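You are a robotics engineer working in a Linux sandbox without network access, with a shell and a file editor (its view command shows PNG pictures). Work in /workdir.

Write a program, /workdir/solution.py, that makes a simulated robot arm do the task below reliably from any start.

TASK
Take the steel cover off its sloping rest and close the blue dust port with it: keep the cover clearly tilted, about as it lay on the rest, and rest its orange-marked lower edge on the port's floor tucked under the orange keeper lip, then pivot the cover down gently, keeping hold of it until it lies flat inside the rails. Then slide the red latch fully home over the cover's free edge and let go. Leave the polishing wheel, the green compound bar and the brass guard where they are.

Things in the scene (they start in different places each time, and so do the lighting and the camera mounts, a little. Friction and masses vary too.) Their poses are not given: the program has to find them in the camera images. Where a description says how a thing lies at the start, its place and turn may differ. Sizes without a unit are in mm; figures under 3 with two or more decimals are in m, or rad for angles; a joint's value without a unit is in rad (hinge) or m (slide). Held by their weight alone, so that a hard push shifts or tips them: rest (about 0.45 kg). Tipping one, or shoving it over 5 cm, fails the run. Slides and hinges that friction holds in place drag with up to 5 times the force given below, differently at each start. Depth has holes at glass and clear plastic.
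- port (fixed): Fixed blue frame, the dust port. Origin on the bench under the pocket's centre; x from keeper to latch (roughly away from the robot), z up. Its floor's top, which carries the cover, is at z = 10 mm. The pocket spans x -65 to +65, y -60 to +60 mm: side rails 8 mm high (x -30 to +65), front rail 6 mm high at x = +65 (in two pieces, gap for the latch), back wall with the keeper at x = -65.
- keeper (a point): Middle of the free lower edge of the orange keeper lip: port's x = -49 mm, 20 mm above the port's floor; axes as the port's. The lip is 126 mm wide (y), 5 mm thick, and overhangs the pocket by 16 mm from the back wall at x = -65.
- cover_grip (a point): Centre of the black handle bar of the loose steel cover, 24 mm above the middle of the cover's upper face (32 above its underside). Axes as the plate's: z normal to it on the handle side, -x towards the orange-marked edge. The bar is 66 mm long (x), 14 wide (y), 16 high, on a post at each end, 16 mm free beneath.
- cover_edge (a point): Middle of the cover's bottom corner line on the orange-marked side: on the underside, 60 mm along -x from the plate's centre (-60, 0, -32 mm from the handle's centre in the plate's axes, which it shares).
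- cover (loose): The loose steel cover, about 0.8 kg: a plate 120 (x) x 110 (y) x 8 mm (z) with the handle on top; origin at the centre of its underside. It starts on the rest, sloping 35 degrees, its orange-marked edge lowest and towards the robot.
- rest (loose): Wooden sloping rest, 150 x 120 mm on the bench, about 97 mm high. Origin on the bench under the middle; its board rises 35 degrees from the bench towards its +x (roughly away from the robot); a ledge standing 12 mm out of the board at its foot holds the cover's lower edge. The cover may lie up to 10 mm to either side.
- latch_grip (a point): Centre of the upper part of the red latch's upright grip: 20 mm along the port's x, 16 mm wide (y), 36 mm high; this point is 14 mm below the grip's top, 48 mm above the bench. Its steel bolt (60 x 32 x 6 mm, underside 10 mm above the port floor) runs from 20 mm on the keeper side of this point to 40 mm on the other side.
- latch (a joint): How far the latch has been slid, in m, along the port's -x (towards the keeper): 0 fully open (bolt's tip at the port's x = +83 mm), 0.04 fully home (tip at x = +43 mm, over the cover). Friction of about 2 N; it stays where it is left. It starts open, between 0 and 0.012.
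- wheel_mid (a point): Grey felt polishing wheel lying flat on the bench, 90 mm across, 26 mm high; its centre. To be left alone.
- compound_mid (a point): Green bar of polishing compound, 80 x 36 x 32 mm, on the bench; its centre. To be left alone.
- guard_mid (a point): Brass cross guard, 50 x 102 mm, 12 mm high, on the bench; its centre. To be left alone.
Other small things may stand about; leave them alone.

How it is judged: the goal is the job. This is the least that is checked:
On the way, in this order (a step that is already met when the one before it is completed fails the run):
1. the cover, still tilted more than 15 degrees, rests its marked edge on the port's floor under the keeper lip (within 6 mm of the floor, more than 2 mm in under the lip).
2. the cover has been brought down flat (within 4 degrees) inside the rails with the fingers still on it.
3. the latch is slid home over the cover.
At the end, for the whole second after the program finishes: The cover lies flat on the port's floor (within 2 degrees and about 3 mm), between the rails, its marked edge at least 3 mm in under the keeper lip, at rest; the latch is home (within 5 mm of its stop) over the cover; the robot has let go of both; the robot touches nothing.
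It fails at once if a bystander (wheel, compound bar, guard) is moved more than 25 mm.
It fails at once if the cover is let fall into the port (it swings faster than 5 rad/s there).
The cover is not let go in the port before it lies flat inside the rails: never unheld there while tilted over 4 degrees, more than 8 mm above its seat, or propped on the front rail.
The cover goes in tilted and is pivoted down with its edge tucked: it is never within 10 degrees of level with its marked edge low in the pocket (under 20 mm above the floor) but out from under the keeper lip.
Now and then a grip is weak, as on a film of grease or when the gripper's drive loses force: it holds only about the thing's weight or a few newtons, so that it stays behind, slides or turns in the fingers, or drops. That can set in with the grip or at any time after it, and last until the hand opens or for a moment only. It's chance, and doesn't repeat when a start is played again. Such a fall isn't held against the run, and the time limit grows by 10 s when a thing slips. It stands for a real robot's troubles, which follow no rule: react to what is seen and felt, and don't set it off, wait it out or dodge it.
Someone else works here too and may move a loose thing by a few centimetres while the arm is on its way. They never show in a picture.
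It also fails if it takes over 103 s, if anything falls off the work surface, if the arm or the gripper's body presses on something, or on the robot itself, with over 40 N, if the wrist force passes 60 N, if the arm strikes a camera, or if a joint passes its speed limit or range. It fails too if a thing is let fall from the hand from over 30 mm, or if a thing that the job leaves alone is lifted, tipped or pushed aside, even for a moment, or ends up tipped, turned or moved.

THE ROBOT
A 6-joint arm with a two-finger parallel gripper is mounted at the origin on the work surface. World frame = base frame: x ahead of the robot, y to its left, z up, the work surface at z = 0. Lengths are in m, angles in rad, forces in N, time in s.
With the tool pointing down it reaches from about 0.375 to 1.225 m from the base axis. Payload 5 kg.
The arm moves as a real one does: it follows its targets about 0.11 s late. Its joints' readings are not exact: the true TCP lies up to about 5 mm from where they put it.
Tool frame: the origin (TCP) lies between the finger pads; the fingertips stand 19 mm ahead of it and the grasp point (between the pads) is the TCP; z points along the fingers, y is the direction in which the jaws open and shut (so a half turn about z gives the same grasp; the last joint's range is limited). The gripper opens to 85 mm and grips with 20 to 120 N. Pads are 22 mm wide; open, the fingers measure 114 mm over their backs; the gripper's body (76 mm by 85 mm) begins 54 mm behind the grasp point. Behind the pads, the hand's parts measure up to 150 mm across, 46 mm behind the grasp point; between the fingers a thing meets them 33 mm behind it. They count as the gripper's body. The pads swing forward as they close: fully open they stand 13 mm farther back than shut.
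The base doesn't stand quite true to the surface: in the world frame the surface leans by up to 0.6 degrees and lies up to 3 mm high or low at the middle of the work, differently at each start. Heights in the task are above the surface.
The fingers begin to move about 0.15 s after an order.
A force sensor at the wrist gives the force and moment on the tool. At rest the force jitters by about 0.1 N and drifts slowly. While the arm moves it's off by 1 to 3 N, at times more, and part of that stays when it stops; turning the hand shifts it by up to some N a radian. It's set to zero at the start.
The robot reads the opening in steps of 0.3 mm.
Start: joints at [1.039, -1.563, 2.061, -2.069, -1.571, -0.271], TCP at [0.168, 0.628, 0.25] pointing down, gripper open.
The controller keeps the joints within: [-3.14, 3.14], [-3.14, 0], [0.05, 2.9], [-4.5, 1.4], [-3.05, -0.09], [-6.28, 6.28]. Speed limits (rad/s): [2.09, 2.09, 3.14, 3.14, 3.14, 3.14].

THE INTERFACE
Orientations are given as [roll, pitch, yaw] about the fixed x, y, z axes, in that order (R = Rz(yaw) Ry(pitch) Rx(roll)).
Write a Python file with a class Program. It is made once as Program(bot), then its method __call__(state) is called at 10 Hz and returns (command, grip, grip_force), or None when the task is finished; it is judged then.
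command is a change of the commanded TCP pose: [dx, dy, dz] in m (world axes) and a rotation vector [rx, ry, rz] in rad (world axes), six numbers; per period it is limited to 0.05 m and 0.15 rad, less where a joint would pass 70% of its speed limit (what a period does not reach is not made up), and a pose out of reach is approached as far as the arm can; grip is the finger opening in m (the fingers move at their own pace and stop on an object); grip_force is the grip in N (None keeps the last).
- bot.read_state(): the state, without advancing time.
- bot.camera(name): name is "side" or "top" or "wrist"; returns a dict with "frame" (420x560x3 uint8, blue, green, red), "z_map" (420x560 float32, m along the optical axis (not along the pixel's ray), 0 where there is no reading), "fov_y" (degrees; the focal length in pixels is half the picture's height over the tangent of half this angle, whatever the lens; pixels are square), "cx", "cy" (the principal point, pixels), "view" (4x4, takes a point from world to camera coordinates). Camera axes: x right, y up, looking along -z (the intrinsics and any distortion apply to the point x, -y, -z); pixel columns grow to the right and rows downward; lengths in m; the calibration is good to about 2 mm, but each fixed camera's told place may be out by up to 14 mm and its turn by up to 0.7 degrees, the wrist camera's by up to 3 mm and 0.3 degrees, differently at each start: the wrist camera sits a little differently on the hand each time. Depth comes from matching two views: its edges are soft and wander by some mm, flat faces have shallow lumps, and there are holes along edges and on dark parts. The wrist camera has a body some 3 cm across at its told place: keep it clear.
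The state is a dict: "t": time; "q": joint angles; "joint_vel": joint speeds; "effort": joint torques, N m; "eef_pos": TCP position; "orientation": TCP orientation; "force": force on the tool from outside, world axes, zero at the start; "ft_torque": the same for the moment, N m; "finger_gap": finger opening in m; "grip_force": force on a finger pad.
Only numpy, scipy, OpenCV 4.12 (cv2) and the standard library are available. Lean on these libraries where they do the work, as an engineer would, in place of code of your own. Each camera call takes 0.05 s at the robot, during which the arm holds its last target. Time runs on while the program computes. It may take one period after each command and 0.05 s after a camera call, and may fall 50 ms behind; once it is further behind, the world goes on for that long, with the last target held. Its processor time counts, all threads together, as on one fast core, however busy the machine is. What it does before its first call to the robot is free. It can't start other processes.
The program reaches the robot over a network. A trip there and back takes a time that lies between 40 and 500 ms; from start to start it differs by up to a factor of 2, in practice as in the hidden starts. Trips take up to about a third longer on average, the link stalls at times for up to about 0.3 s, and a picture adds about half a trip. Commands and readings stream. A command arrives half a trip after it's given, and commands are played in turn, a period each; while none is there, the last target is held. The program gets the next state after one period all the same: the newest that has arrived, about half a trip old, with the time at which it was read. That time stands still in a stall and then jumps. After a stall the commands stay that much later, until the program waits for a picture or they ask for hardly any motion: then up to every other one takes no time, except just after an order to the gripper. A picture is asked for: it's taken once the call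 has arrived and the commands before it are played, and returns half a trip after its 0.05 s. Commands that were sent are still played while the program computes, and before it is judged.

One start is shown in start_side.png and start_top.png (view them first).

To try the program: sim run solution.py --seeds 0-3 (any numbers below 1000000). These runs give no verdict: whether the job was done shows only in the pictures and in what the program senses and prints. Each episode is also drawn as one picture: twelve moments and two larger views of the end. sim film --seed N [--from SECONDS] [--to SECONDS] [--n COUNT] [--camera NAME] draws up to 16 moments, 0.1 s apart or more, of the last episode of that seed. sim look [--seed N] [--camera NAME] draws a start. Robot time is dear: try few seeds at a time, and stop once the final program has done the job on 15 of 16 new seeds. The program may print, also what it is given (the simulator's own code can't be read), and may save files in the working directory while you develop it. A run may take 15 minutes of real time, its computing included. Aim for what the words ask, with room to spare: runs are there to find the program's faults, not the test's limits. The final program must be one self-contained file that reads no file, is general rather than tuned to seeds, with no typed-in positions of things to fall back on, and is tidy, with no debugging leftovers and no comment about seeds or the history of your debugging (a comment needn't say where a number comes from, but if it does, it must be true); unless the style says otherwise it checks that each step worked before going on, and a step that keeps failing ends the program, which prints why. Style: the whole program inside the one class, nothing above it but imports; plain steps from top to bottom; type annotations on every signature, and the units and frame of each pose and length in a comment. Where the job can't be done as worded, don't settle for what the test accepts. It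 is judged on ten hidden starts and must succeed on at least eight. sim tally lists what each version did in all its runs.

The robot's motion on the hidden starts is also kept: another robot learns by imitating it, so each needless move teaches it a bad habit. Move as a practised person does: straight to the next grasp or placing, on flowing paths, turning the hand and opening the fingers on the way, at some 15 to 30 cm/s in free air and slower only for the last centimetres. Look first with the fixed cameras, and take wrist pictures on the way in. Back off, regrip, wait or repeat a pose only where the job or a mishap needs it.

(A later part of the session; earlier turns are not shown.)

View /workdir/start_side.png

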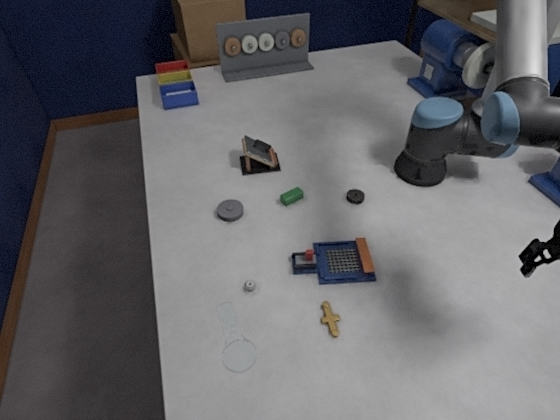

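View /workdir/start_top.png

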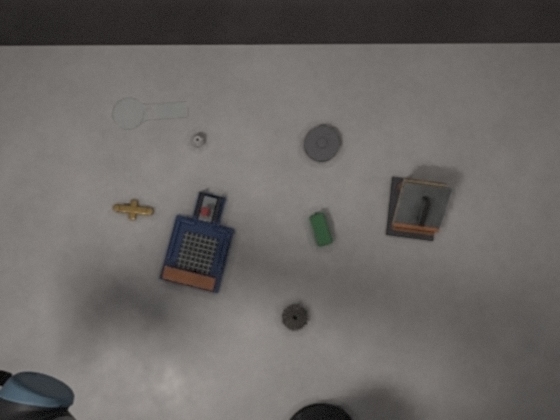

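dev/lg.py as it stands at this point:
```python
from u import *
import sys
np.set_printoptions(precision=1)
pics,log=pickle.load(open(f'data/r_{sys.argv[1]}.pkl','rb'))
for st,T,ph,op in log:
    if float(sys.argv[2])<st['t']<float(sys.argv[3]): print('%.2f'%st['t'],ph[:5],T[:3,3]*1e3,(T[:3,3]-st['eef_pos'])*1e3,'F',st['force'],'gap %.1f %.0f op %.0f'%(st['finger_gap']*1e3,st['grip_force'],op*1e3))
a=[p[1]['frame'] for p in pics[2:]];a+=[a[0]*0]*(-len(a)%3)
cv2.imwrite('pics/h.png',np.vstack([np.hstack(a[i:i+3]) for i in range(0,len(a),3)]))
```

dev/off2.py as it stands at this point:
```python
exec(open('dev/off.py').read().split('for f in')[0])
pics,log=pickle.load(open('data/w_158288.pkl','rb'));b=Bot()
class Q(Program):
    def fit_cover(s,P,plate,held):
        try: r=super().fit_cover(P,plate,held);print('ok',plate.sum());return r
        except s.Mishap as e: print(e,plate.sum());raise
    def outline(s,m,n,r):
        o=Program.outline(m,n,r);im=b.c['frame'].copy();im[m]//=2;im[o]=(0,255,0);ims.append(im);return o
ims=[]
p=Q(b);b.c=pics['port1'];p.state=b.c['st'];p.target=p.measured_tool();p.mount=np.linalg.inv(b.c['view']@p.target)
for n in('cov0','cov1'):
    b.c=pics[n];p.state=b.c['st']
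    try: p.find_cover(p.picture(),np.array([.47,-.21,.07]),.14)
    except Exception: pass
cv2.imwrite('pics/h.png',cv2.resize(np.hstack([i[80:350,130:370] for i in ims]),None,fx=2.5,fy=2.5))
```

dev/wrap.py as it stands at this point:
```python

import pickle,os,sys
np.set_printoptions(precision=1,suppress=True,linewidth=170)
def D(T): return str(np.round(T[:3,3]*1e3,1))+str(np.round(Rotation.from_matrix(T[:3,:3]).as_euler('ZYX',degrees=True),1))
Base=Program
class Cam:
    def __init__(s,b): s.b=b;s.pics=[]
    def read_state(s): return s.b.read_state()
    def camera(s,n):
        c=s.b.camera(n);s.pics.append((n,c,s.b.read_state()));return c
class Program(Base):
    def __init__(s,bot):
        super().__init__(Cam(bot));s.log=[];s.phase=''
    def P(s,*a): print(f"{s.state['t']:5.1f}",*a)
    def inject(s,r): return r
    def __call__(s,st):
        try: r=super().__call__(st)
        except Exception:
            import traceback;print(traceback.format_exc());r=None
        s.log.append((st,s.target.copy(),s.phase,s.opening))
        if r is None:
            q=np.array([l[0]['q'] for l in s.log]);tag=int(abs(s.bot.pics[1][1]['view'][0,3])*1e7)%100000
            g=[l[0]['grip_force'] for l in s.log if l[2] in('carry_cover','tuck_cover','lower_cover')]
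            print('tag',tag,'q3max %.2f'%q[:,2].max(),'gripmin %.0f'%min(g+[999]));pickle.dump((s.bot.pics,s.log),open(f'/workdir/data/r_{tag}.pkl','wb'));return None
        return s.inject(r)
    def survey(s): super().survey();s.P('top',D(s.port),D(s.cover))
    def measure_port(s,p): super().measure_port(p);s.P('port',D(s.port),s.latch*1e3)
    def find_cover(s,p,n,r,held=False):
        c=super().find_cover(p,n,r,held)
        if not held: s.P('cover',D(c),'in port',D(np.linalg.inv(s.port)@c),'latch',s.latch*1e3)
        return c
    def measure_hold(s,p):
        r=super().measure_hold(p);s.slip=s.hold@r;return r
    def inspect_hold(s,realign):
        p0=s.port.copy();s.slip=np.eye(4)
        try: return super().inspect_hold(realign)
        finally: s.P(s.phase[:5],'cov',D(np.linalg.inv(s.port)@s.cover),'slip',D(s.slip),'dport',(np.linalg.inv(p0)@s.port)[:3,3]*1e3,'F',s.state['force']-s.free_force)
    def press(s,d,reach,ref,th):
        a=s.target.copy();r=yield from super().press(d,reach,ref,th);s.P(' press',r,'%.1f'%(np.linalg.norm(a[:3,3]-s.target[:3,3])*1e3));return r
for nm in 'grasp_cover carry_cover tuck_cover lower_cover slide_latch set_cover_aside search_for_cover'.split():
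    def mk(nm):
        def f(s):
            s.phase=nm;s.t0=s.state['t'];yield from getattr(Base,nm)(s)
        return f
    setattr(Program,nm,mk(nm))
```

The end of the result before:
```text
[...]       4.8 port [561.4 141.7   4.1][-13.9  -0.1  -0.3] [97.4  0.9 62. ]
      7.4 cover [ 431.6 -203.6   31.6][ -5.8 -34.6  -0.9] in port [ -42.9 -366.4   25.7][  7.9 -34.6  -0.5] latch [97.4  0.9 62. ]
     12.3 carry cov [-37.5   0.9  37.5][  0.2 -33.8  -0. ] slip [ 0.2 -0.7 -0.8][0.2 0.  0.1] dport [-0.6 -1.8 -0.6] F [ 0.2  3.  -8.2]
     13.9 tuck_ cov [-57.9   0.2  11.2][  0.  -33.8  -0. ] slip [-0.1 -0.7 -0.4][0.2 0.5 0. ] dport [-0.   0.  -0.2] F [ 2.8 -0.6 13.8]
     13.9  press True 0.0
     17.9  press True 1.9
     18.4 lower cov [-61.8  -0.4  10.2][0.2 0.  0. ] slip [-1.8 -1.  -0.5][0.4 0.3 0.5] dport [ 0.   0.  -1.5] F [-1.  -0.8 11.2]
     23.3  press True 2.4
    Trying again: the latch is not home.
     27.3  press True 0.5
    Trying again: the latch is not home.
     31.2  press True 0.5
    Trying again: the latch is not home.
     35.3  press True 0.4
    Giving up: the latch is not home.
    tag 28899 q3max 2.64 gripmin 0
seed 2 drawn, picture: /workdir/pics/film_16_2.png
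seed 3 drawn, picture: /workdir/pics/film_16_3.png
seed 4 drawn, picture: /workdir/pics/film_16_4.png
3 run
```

```bash
cd /workdir; python3 dev/lg.py 12819 0 0; python3 dev/lg.py 28899 12 19 | cut -c1-120;python3 dev/lg.py 28899 22.5 28 | cut -c1-120; python3 dev/lg.py 12819 0 0
```

View /workdir/pics/h.png

```text
12.49 tuck_ [553.1 143.9  97.4] [-0.  -0.2 -6.6] F [ 0.3  3.1 -8.2] gap 12.3 98 op 0
12.59 tuck_ [552.1 144.   92.9] [ -1.   -0.1 -11.1] F [ 0.3  3.1 -8. ] gap 12.3 98 op 0
12.69 tuck_ [550.5 144.2  88.6] [ -2.6   0.1 -15.4] F [ 0.2  3.1 -7.9] gap 12.3 98 op 0
12.78 tuck_ [548.2 144.6  84.7] [ -5.    0.5 -18.4] F [ 0.5  3.  -7.7] gap 12.3 98 op 0
12.85 tuck_ [545.  145.2  81.4] [ -8.    1.2 -20.2] F [ 0.2  3.  -7.6] gap 12.3 98 op 0
12.93 tuck_ [541.2 146.1  79. ] [-11.6   2.1 -19.8] F [ 0.2  2.8 -7.7] gap 12.3 98 op 0
13.02 tuck_ [536.9 147.   77.6] [-15.2   3.1 -17.7] F [ 0.4  3.5 -8. ] gap 12.3 98 op 0
13.18 tuck_ [533.7 147.8  77.1] [-17.    3.7 -13.2] F [ 0.8  3.1 -8.2] gap 12.3 98 op 0
13.28 tuck_ [532.5 148.1  77. ] [-16.4   3.7  -9.4] F [ 0.4  3.3 -8.1] gap 12.3 98 op 0
13.38 lower [533.2 147.9  76.7] [-12.7   3.   -5.7] F [ 0.1  3.5 -8.4] gap 12.3 98 op 0
14.07 lower [534.8 147.5  76. ] [ 1.6 -0.5 -1.6] F [3.3 2.3 5.5] gap 12.3 99 op 0
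14.16 lower [536.5 147.1  75.1] [ 3.3 -1.  -2.4] F [3.3 2.3 5.5] gap 12.3 99 op 0
14.28 lower [538.2 146.6  74.2] [ 5.  -1.4 -3.3] F [3.2 2.3 5.9] gap 12.3 99 op 0
14.38 lower [539.8 146.2  73.3] [ 6.4 -1.7 -4.1] F [2.7 2.4 5.3] gap 12.3 99 op 0
14.46 lower [541.4 145.8  72.3] [ 7.3 -2.  -4.6] F [2.6 1.9 4.7] gap 12.3 99 op 0
14.58 lower [543.  145.4  71.1] [ 7.3 -2.  -4.8] F [2.1 2.7 1.8] gap 12.3 99 op 0
14.66 lower [544.5 145.   69.9] [ 8.  -2.1 -5.5] F [ 1.8  3.  -0.5] gap 12.3 98 op 0
14.72 lower [546.  144.6  68.7] [ 8.9 -2.4 -6.2] F [ 1.9  2.9 -0.7] gap 12.3 98 op 0
14.81 lower [547.5 144.2  67.4] [ 9.3 -2.4 -6.8] F [ 1.5  2.5 -2. ] gap 12.3 98 op 0
14.97 lower [548.9 143.8  66. ] [ 8.4 -2.2 -6.4] F [ 1.   3.1 -5.6] gap 12.3 98 op 0
15.06 lower [550.3 143.5  64.5] [ 8.6 -2.2 -6.9] F [ 0.5  2.9 -6.7] gap 12.3 98 op 0
15.16 lower [551.6 143.1  63. ] [ 8.5 -2.1 -7.2] F [ 0.4  3.  -8. ] gap 12.3 98 op 0
15.28 lower [552.9 142.8  61.4] [ 8.1 -2.  -7.3] F [ 0.3  2.5 -7.4] gap 12.3 98 op 0
15.38 lower [554.2 142.4  59.8] [ 7.9 -2.  -7.6] F [ 0.5  2.9 -7.6] gap 12.3 98 op 0
15.44 lower [555.3 142.1  58.2] [ 8.1 -2.  -8.3] F [ 0.3  3.2 -7.3] gap 12.3 97 op 0
15.57 lower [556.3 141.9  56.8] [ 7.3 -1.8 -7.9] F [ 0.2  2.7 -7.5] gap 12.3 97 op 0
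15.68 lower [557.2 141.6  55.4] [ 6.7 -1.7 -7.7] F [ 0.4  2.8 -7.4] gap 12.3 97 op 0
15.78 lower [558.  141.4  54.2] [ 6.1 -1.5 -7.3] F [ 0.5  2.8 -7.3] gap 12.3 97 op 0
15.87 lower [558.6 141.3  53.2] [ 5.6 -1.4 -6.9] F [ 0.9  2.6 -7.2] gap 12.3 97 op 0
15.95 lower [559.1 141.1  52.2] [ 5.1 -1.3 -6.6] F [ 0.6  2.8 -7.9] gap 12.3 97 op 0
16.06 lower [559.6 141.   51.4] [ 4.3 -1.1 -5.7] F [ 0.2  2.6 -7.4] gap 12.3 97 op 0
16.16 lower [559.9 140.9  50.8] [ 3.7 -0.9 -5. ] F [ 0.7  2.9 -7.4] gap 12.3 97 op 0
16.27 lower [560.1 140.8  50.3] [ 3.  -0.7 -4. ] F [ 0.6  2.9 -7.4] gap 12.3 97 op 0
16.37 lower [560.3 140.8  50. ] [ 2.5 -0.6 -3.3] F [ 0.9  2.9 -7.5] gap 12.3 98 op 0
16.47 lower [560.4 140.8  49.9] [ 2.  -0.4 -2.4] F [ 0.5  2.8 -7.1] gap 12.3 98 op 0
16.58 lower [560.4 140.8  49.7] [ 1.4 -0.3 -1.6] F [ 1.   2.3 -7.5] gap 12.3 98 op 0
16.68 lower [560.4 140.8  49.6] [ 1.1 -0.2 -1.1] F [ 0.9  2.5 -7.2] gap 12.3 98 op 0
16.76 lower [560.4 140.8  49.4] [ 0.8 -0.1 -0.8] F [ 0.9  2.9 -7.3] gap 12.3 98 op 0
16.88 lower [560.4 140.8  49.3] [ 0.6 -0.1 -0.5] F [ 0.7  3.  -7.2] gap 12.3 98 op 0
16.98 lower [560.4 140.8  49.1] [ 0.5 -0.  -0.4] F [ 0.8  2.8 -7. ] gap 12.3 98 op 0
17.07 lower [560.4 140.8  49. ] [ 0.4 -0.  -0.4] F [ 0.7  2.9 -7. ] gap 12.3 98 op 0
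17.15 lower [560.4 140.8  48.8] [ 0.5 -0.  -0.5] F [ 0.7  2.9 -7.1] gap 12.3 98 op 0
17.26 lower [560.4 140.8  48.7] [ 0.5 -0.  -0.5] F [ 0.8  2.8 -7.2] gap 12.3 98 op 0
17.34 lower [560.4 140.8  48.5] [ 0.5 -0.  -0.5] F [ 0.7  3.  -7.1] gap 12.3 98 op 0
17.45 lower [560.4 140.8  48.4] [ 0.5 -0.  -0.5] F [ 0.8  2.9 -7. ] gap 12.3 98 op 0
17.54 lower [560.4 140.8  48.2] [ 0.4 -0.  -0.5] F [ 0.8  2.7 -6.2] gap 12.3 98 op 0
17.64 lower [560.4 140.8  48.1] [ 0.4 -0.  -0.5] F [ 0.8  2.5 -5.6] gap 12.3 98 op 0
17.77 lower [560.4 140.8  47.9] [ 0.3 -0.  -0.5] F [ 0.9  2.5 -4.7] gap 12.3 98 op 0
17.88 lower [560.4 140.8  47.9] [ 0.3 -0.  -0.4] F [ 0.7  2.3 -4. ] gap 12.3 98 op 45
18.56 lower [560.4 140.8  47.9] [ 0.1 -0.   0. ] F [-0.8  2.1  2.8] gap 12.3 99 op 45
18.66 lower [560.4 140.8  47.9] [ 0.1 -0.   0. ] F [-0.7  2.2  2.7] gap 12.3 99 op 45
18.76 lower [560.4 140.8  47.9] [ 0.1 -0.   0. ] F [-0.7  2.2  2.9] gap 12.3 99 op 45
18.87 lower [560.4 140.8  47.9] [ 0.1 -0.   0. ] F [-0.7  2.1  3. ] gap 12.3 99 op 45
18.94 lower [560.4 140.8  47.9] [ 0.1 -0.   0.1] F [0.9 2.8 0.7] gap 18.2 0 op 45
22.56 slide [620.2 126.1  53.9] [-1.4  0.1 -0.2] F [11.6  6.7 -8.2] gap 15.5 27 op 0
22.66 slide [620.  126.2  53.9] [-1.4  0.1 -0.2] F [11.6  6.7 -8.2] gap 15.5 27 op 0
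22.76 slide [619.9 126.2  53.9] [-1.4  0.1 -0.2] F [11.4  6.7 -8.2] gap 15.5 27 op 0
22.84 slide [619.7 126.2  53.9] [-1.5  0.1 -0.2] F [11.7  6.9 -8.2] gap 15.5 27 op 0
22.91 slide [619.6 126.3  53.9] [-1.5  0.1 -0.2] F [11.7  6.7 -8.1] gap 15.5 27 op 0
23.05 slide [619.5 126.3  53.9] [-1.6  0.1 -0.3] F [ 15.1   6.5 -11.9] gap 15.5 27 op 0
23.08 slide [619.3 126.3  53.9] [-1.7  0.1 -0.3] F [ 15.9   6.4 -12.8] gap 15.5 27 op 0
23.26 slide [619.3 126.3  53.9] [-1.6  0.1 -0.3] F [ 20.2   5.9 -17.1] gap 15.5 26 op 45
23.35 slide [619.3 126.3  53.9] [-1.6  0.1 -0.3] F [ 22.6   5.8 -19.5] gap 15.5 26 op 45
23.38 slide [619.3 126.3  53.9] [-1.6  0.1 -0.3] F [ 23.3   5.7 -20.5] gap 15.5 26 op 45
23.53 slide [619.3 126.3  53.9] [-1.5  0.1 -0.3] F [ 26.6   5.4 -23.8] gap 15.5 25 op 45
23.67 slide [619.3 126.3  53.9] [-1.4  0.1 -0.3] F [ 29.3   5.1 -26.6] gap 15.5 25 op 45
23.76 slide [619.3 126.3  53.9] [-1.4  0.1 -0.3] F [ 7.4  6.8 -3.8] gap 16.1 3 op 45
23.84 slide [619.3 126.3  57. ] [-0.2  0.   3.1] F [0.5 3.  0.1] gap 27.6 0 op 45
23.93 slide [619.3 126.3  65.2] [-0.   0.  11.3] F [0.5 2.9 0.2] gap 41.3 0 op 45
24.07 slide [619.3 126.3  78.7] [-0.  -0.  24.8] F [0.7 3.  0.2] gap 45.0 0 op 45
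24.17 slide [619.3 126.3  94.6] [-0.  -0.  40.7] F [0.5 3.  0.1] gap 45.0 0 op 45
24.20 slide [619.3 126.3 107.2] [ 0.   0.  53.3] F [ 0.5  3.  -0. ] gap 45.0 0 op 45
24.34 slide [619.3 126.3 116.3] [ 0.1  0.  60.8] F [ 0.7  2.8 -0.7] gap 45.0 0 op 45
24.46 slide [619.3 126.3 121.8] [ 0.2  0.  59.7] F [ 0.9  3.  -1.4] gap 45.0 0 op 45
24.53 slide [619.3 126.3 123.9] [ 0.2  0.  53.8] F [ 0.1  3.3 -0.9] gap 45.0 0 op 45
24.61 slide [618.4 126.6 120.9] [-0.9  0.3 40.5] F [ 0.5  3.6 -1.1] gap 45.0 0 op 45
25.27 slide [616.1 127.2 112.6] [ -3.3   0.9 -11.4] F [ 0.4  3.  -0.2] gap 45.0 0 op 45
25.36 slide [613.3 127.9  98.7] [ -6.1   1.6 -25.2] F [ 0.5  3.  -0.1] gap 45.0 0 op 45
25.43 slide [612.3 128.2  82.1] [ -7.    1.9 -41.8] F [ 0.4  3.  -0.2] gap 45.0 0 op 45
25.56 slide [614.3 127.8  69.2] [ -4.9   1.4 -54.2] F [0.8 2.7 0.1] gap 45.0 0 op 45
25.69 slide [618.1 126.8  60.6] [  0.4   0.  -57.2] F [0.7 2.7 0.4] gap 45.0 0 op 45
25.77 slide [621.5 126.   55.9] [  5.4  -1.3 -55.3] F [0.  2.9 1.1] gap 45.0 0 op 45
25.87 slide [622.9 125.6  54.3] [  9.1  -2.2 -45.2] F [0.3 2.6 0.5] gap 45.0 0 op 45
25.97 slide [622.9 125.6  54.3] [ 10.3  -2.5 -32.2] F [ 0.1  2.6 -0.8] gap 45.0 0 op 0
26.07 slide [622.9 125.6  54.3] [  9.5  -2.3 -22. ] F [ 0.6  3.  -0.2] gap 45.0 0 op 0
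26.14 slide [622.9 125.6  54.3] [  7.7  -1.9 -14. ] F [ 0.3  3.6 -0. ] gap 45.0 0 op 0
26.29 slide [622.9 125.6  54.3] [ 2.8 -0.7 -3.5] F [ 0.5  3.  -0.8] gap 45.0 0 op 0
26.38 slide [622.9 125.6  54.3] [ 1.  -0.2 -1. ] F [ 0.2  3.  -0.5] gap 45.0 0 op 0
26.49 slide [622.9 125.6  54.3] [ 0.1 -0.  -0. ] F [ 0.2  3.1 -0.2] gap 43.7 0 op 0
26.59 slide [622.9 125.6  54.3] [0. 0. 0.] F [ 0.4  3.  -0. ] gap 29.2 0 op 0
26.67 slide [622.9 125.6  54.3] [0. 0. 0.] F [ 0.3  3.  -0. ] gap 18.0 0 op 0
26.74 slide [621.3 126.   54.3] [-1.6  0.3 -0.1] F [-0.1  4.4  1.8] gap 15.5 29 op 0
26.88 slide [620.2 126.3  54.3] [-2.7  0.6 -0.1] F [-0.2  4.4  1.8] gap 15.5 29 op 0
26.98 slide [620.1 126.3  54.3] [-2.9  0.6 -0.1] F [-0.2  4.3  1.7] gap 15.5 29 op 0
27.06 slide [619.9 126.4  54.3] [-3.   0.7 -0.1] F [-0.3  4.4  1.8] gap 15.5 29 op 0
27.11 slide [619.8 126.4  54.3] [-3.2  0.7 -0.1] F [-0.2  4.3  1.8] gap 15.5 29 op 0
27.28 slide [619.8 126.4  54.3] [-2.8  0.6 -0.2] F [ 24.    2.7 -23.8] gap 15.5 25 op 45
27.38 slide [619.8 126.4  54.3] [-2.5  0.5 -0.3] F [ 36.5   1.4 -34.8] gap 15.5 25 op 45
27.46 slide [619.8 126.4  54.3] [-2.3  0.5 -0.4] F [ 38.9   1.  -36.1] gap 15.5 25 op 45
27.55 slide [619.8 126.4  54.3] [-2.2  0.4 -0.4] F [ 38.8   0.9 -35.4] gap 15.5 25 op 45
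27.69 slide [619.8 126.4  54.3] [-2.1  0.4 -0.5] F [ 39.4   0.9 -35.1] gap 15.5 25 op 45
27.78 slide [619.8 126.4  54.3] [-2.   0.4 -0.5] F [ 7.9  7.1 -2.1] gap 16.1 3 op 45
27.89 slide [619.8 126.4  57.3] [-0.1  0.1  3.1] F [0.3 3.  0.2] gap 31.4 0 op 45
27.96 slide [619.8 126.4  65.6] [-0.   0.  11.4] F [0.4 3.  0.2] gap 41.3 0 op 45
```

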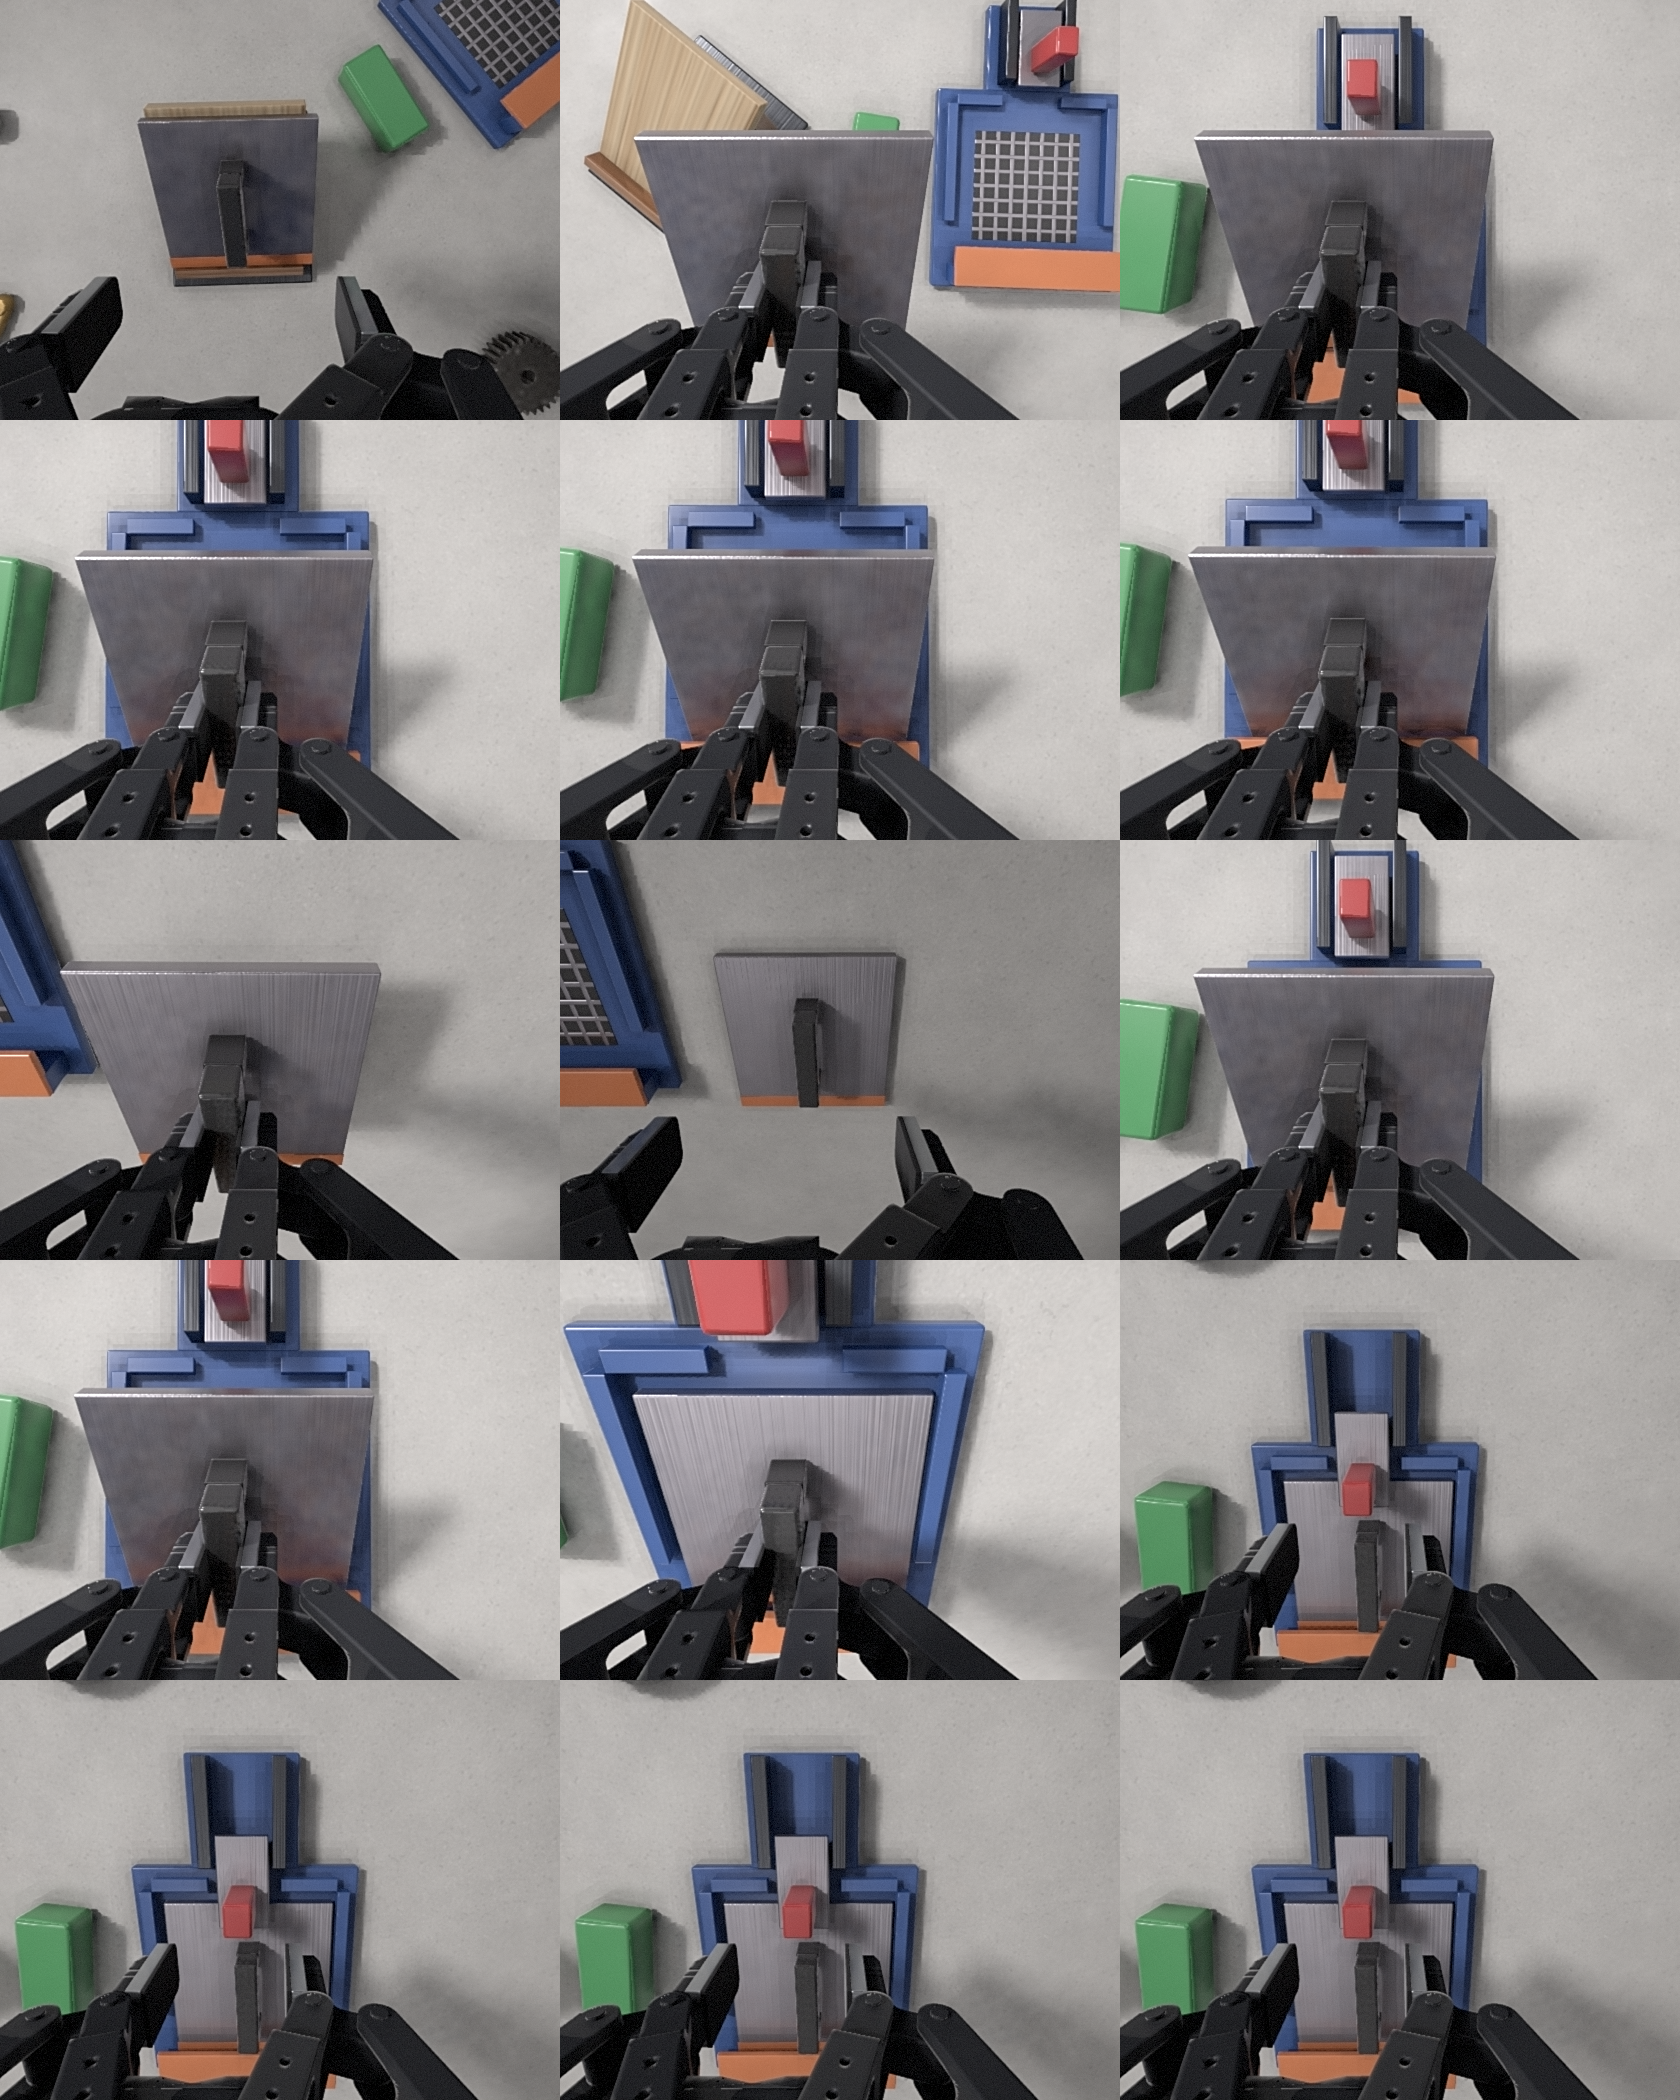

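```bash
cd /workdir; cat > dev/off3.py <<'E'
exec(open('dev/off.py').read().split('for f in')[0])
ims=[]
for tag,ip,ih,il in((76728,2,4,-4),(12819,3,4,-4),(28899,2,4,-4)):
    pics,log=pickle.load(open(f'data/r_{tag}.pkl','rb'));b=Bot();p=Program(b)
    def ld(i):
        b.c=pics[i][1];b.c['st']=p.state=pics[i][2];p.target=p.measured_tool()
    ld(0);p.mount=np.linalg.inv(b.c['view']@p.target);ld(1);p.survey();ld(ip);p.measure_port(p.picture());print(p.latch*1e3)
    ld(ih);P=p.picture();p.level_port(P);dr=p.find_latch(P)-p.latch;print(dr*1e3);p.port=p.port@p.pose(dr)
    ld(il);P=p.picture();p.level_port(P);print('pre',p.find_latch(P)*1e3);p.align_port_front(P);print('post',p.find_latch(P)*1e3)
    print(d(np.linalg.inv(p.port)@p.find_cover(P,p.port[:3,3],.1)))
    im=cv2.resize(b.c['frame'],None,fx=4,fy=4,interpolation=2);f=210/np.tan(np.radians(b.c['fov_y'])/2)
    def poly(pts):
        c=np.array([p.place(b.c['view']@p.port,np.array(q)/1e3) for q in pts]);uv=np.c_[b.c['cx']+f*c[:,0]/-c[:,2],b.c['cy']-f*c[:,1]/-c[:,2]]
        cv2.polylines(im,[np.int32(uv*4+1.5)],True,(0,255,0),1)
    poly([(53,8,62),(73,8,62),(73,-8,62),(53,-8,62)]);poly([(80,75,10),(80,-75,10),(80,-75,0),(80,75,0)]);poly([(65,60,16),(65,-60,16),(-30,-60,18),(-30,60,18)]);poly([(-49,63,35),(-49,-63,35)]);poly([(103,16,26),(103,-16,26)])
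    ims.append(im[480:1640,480:1000])
cv2.imwrite('pics/h.png',np.hstack(ims))
E
python3 dev/off3.py
```

View /workdir/pics/h.png

```text
[96.6539  0.0575 62.    ]
[-0.4572 -0.7034  0.    ]
pre [63.9514 -0.5948 62.    ]
post [65.9289 -0.5948 62.    ]
[-58.5  -0.8  10.1][0.07 0.08 0.02]
[96.4596  1.653  62.    ]
[-2.7057 -3.6035  0.    ]
pre [65.3662  1.8749 62.    ]
post [65.7217  1.8749 62.    ]
[-60.4  -0.3  10.3][ 0.02  0.04 -0.05]
[97.3641  0.9399 62.    ]
[-0.6068 -1.7499  0.    ]
pre [64.2643  0.0211 62.    ]
post [65.7626  0.0211 62.    ]
[-59.1  -0.7  10.3][-0.04  0.02 -0.03]
```

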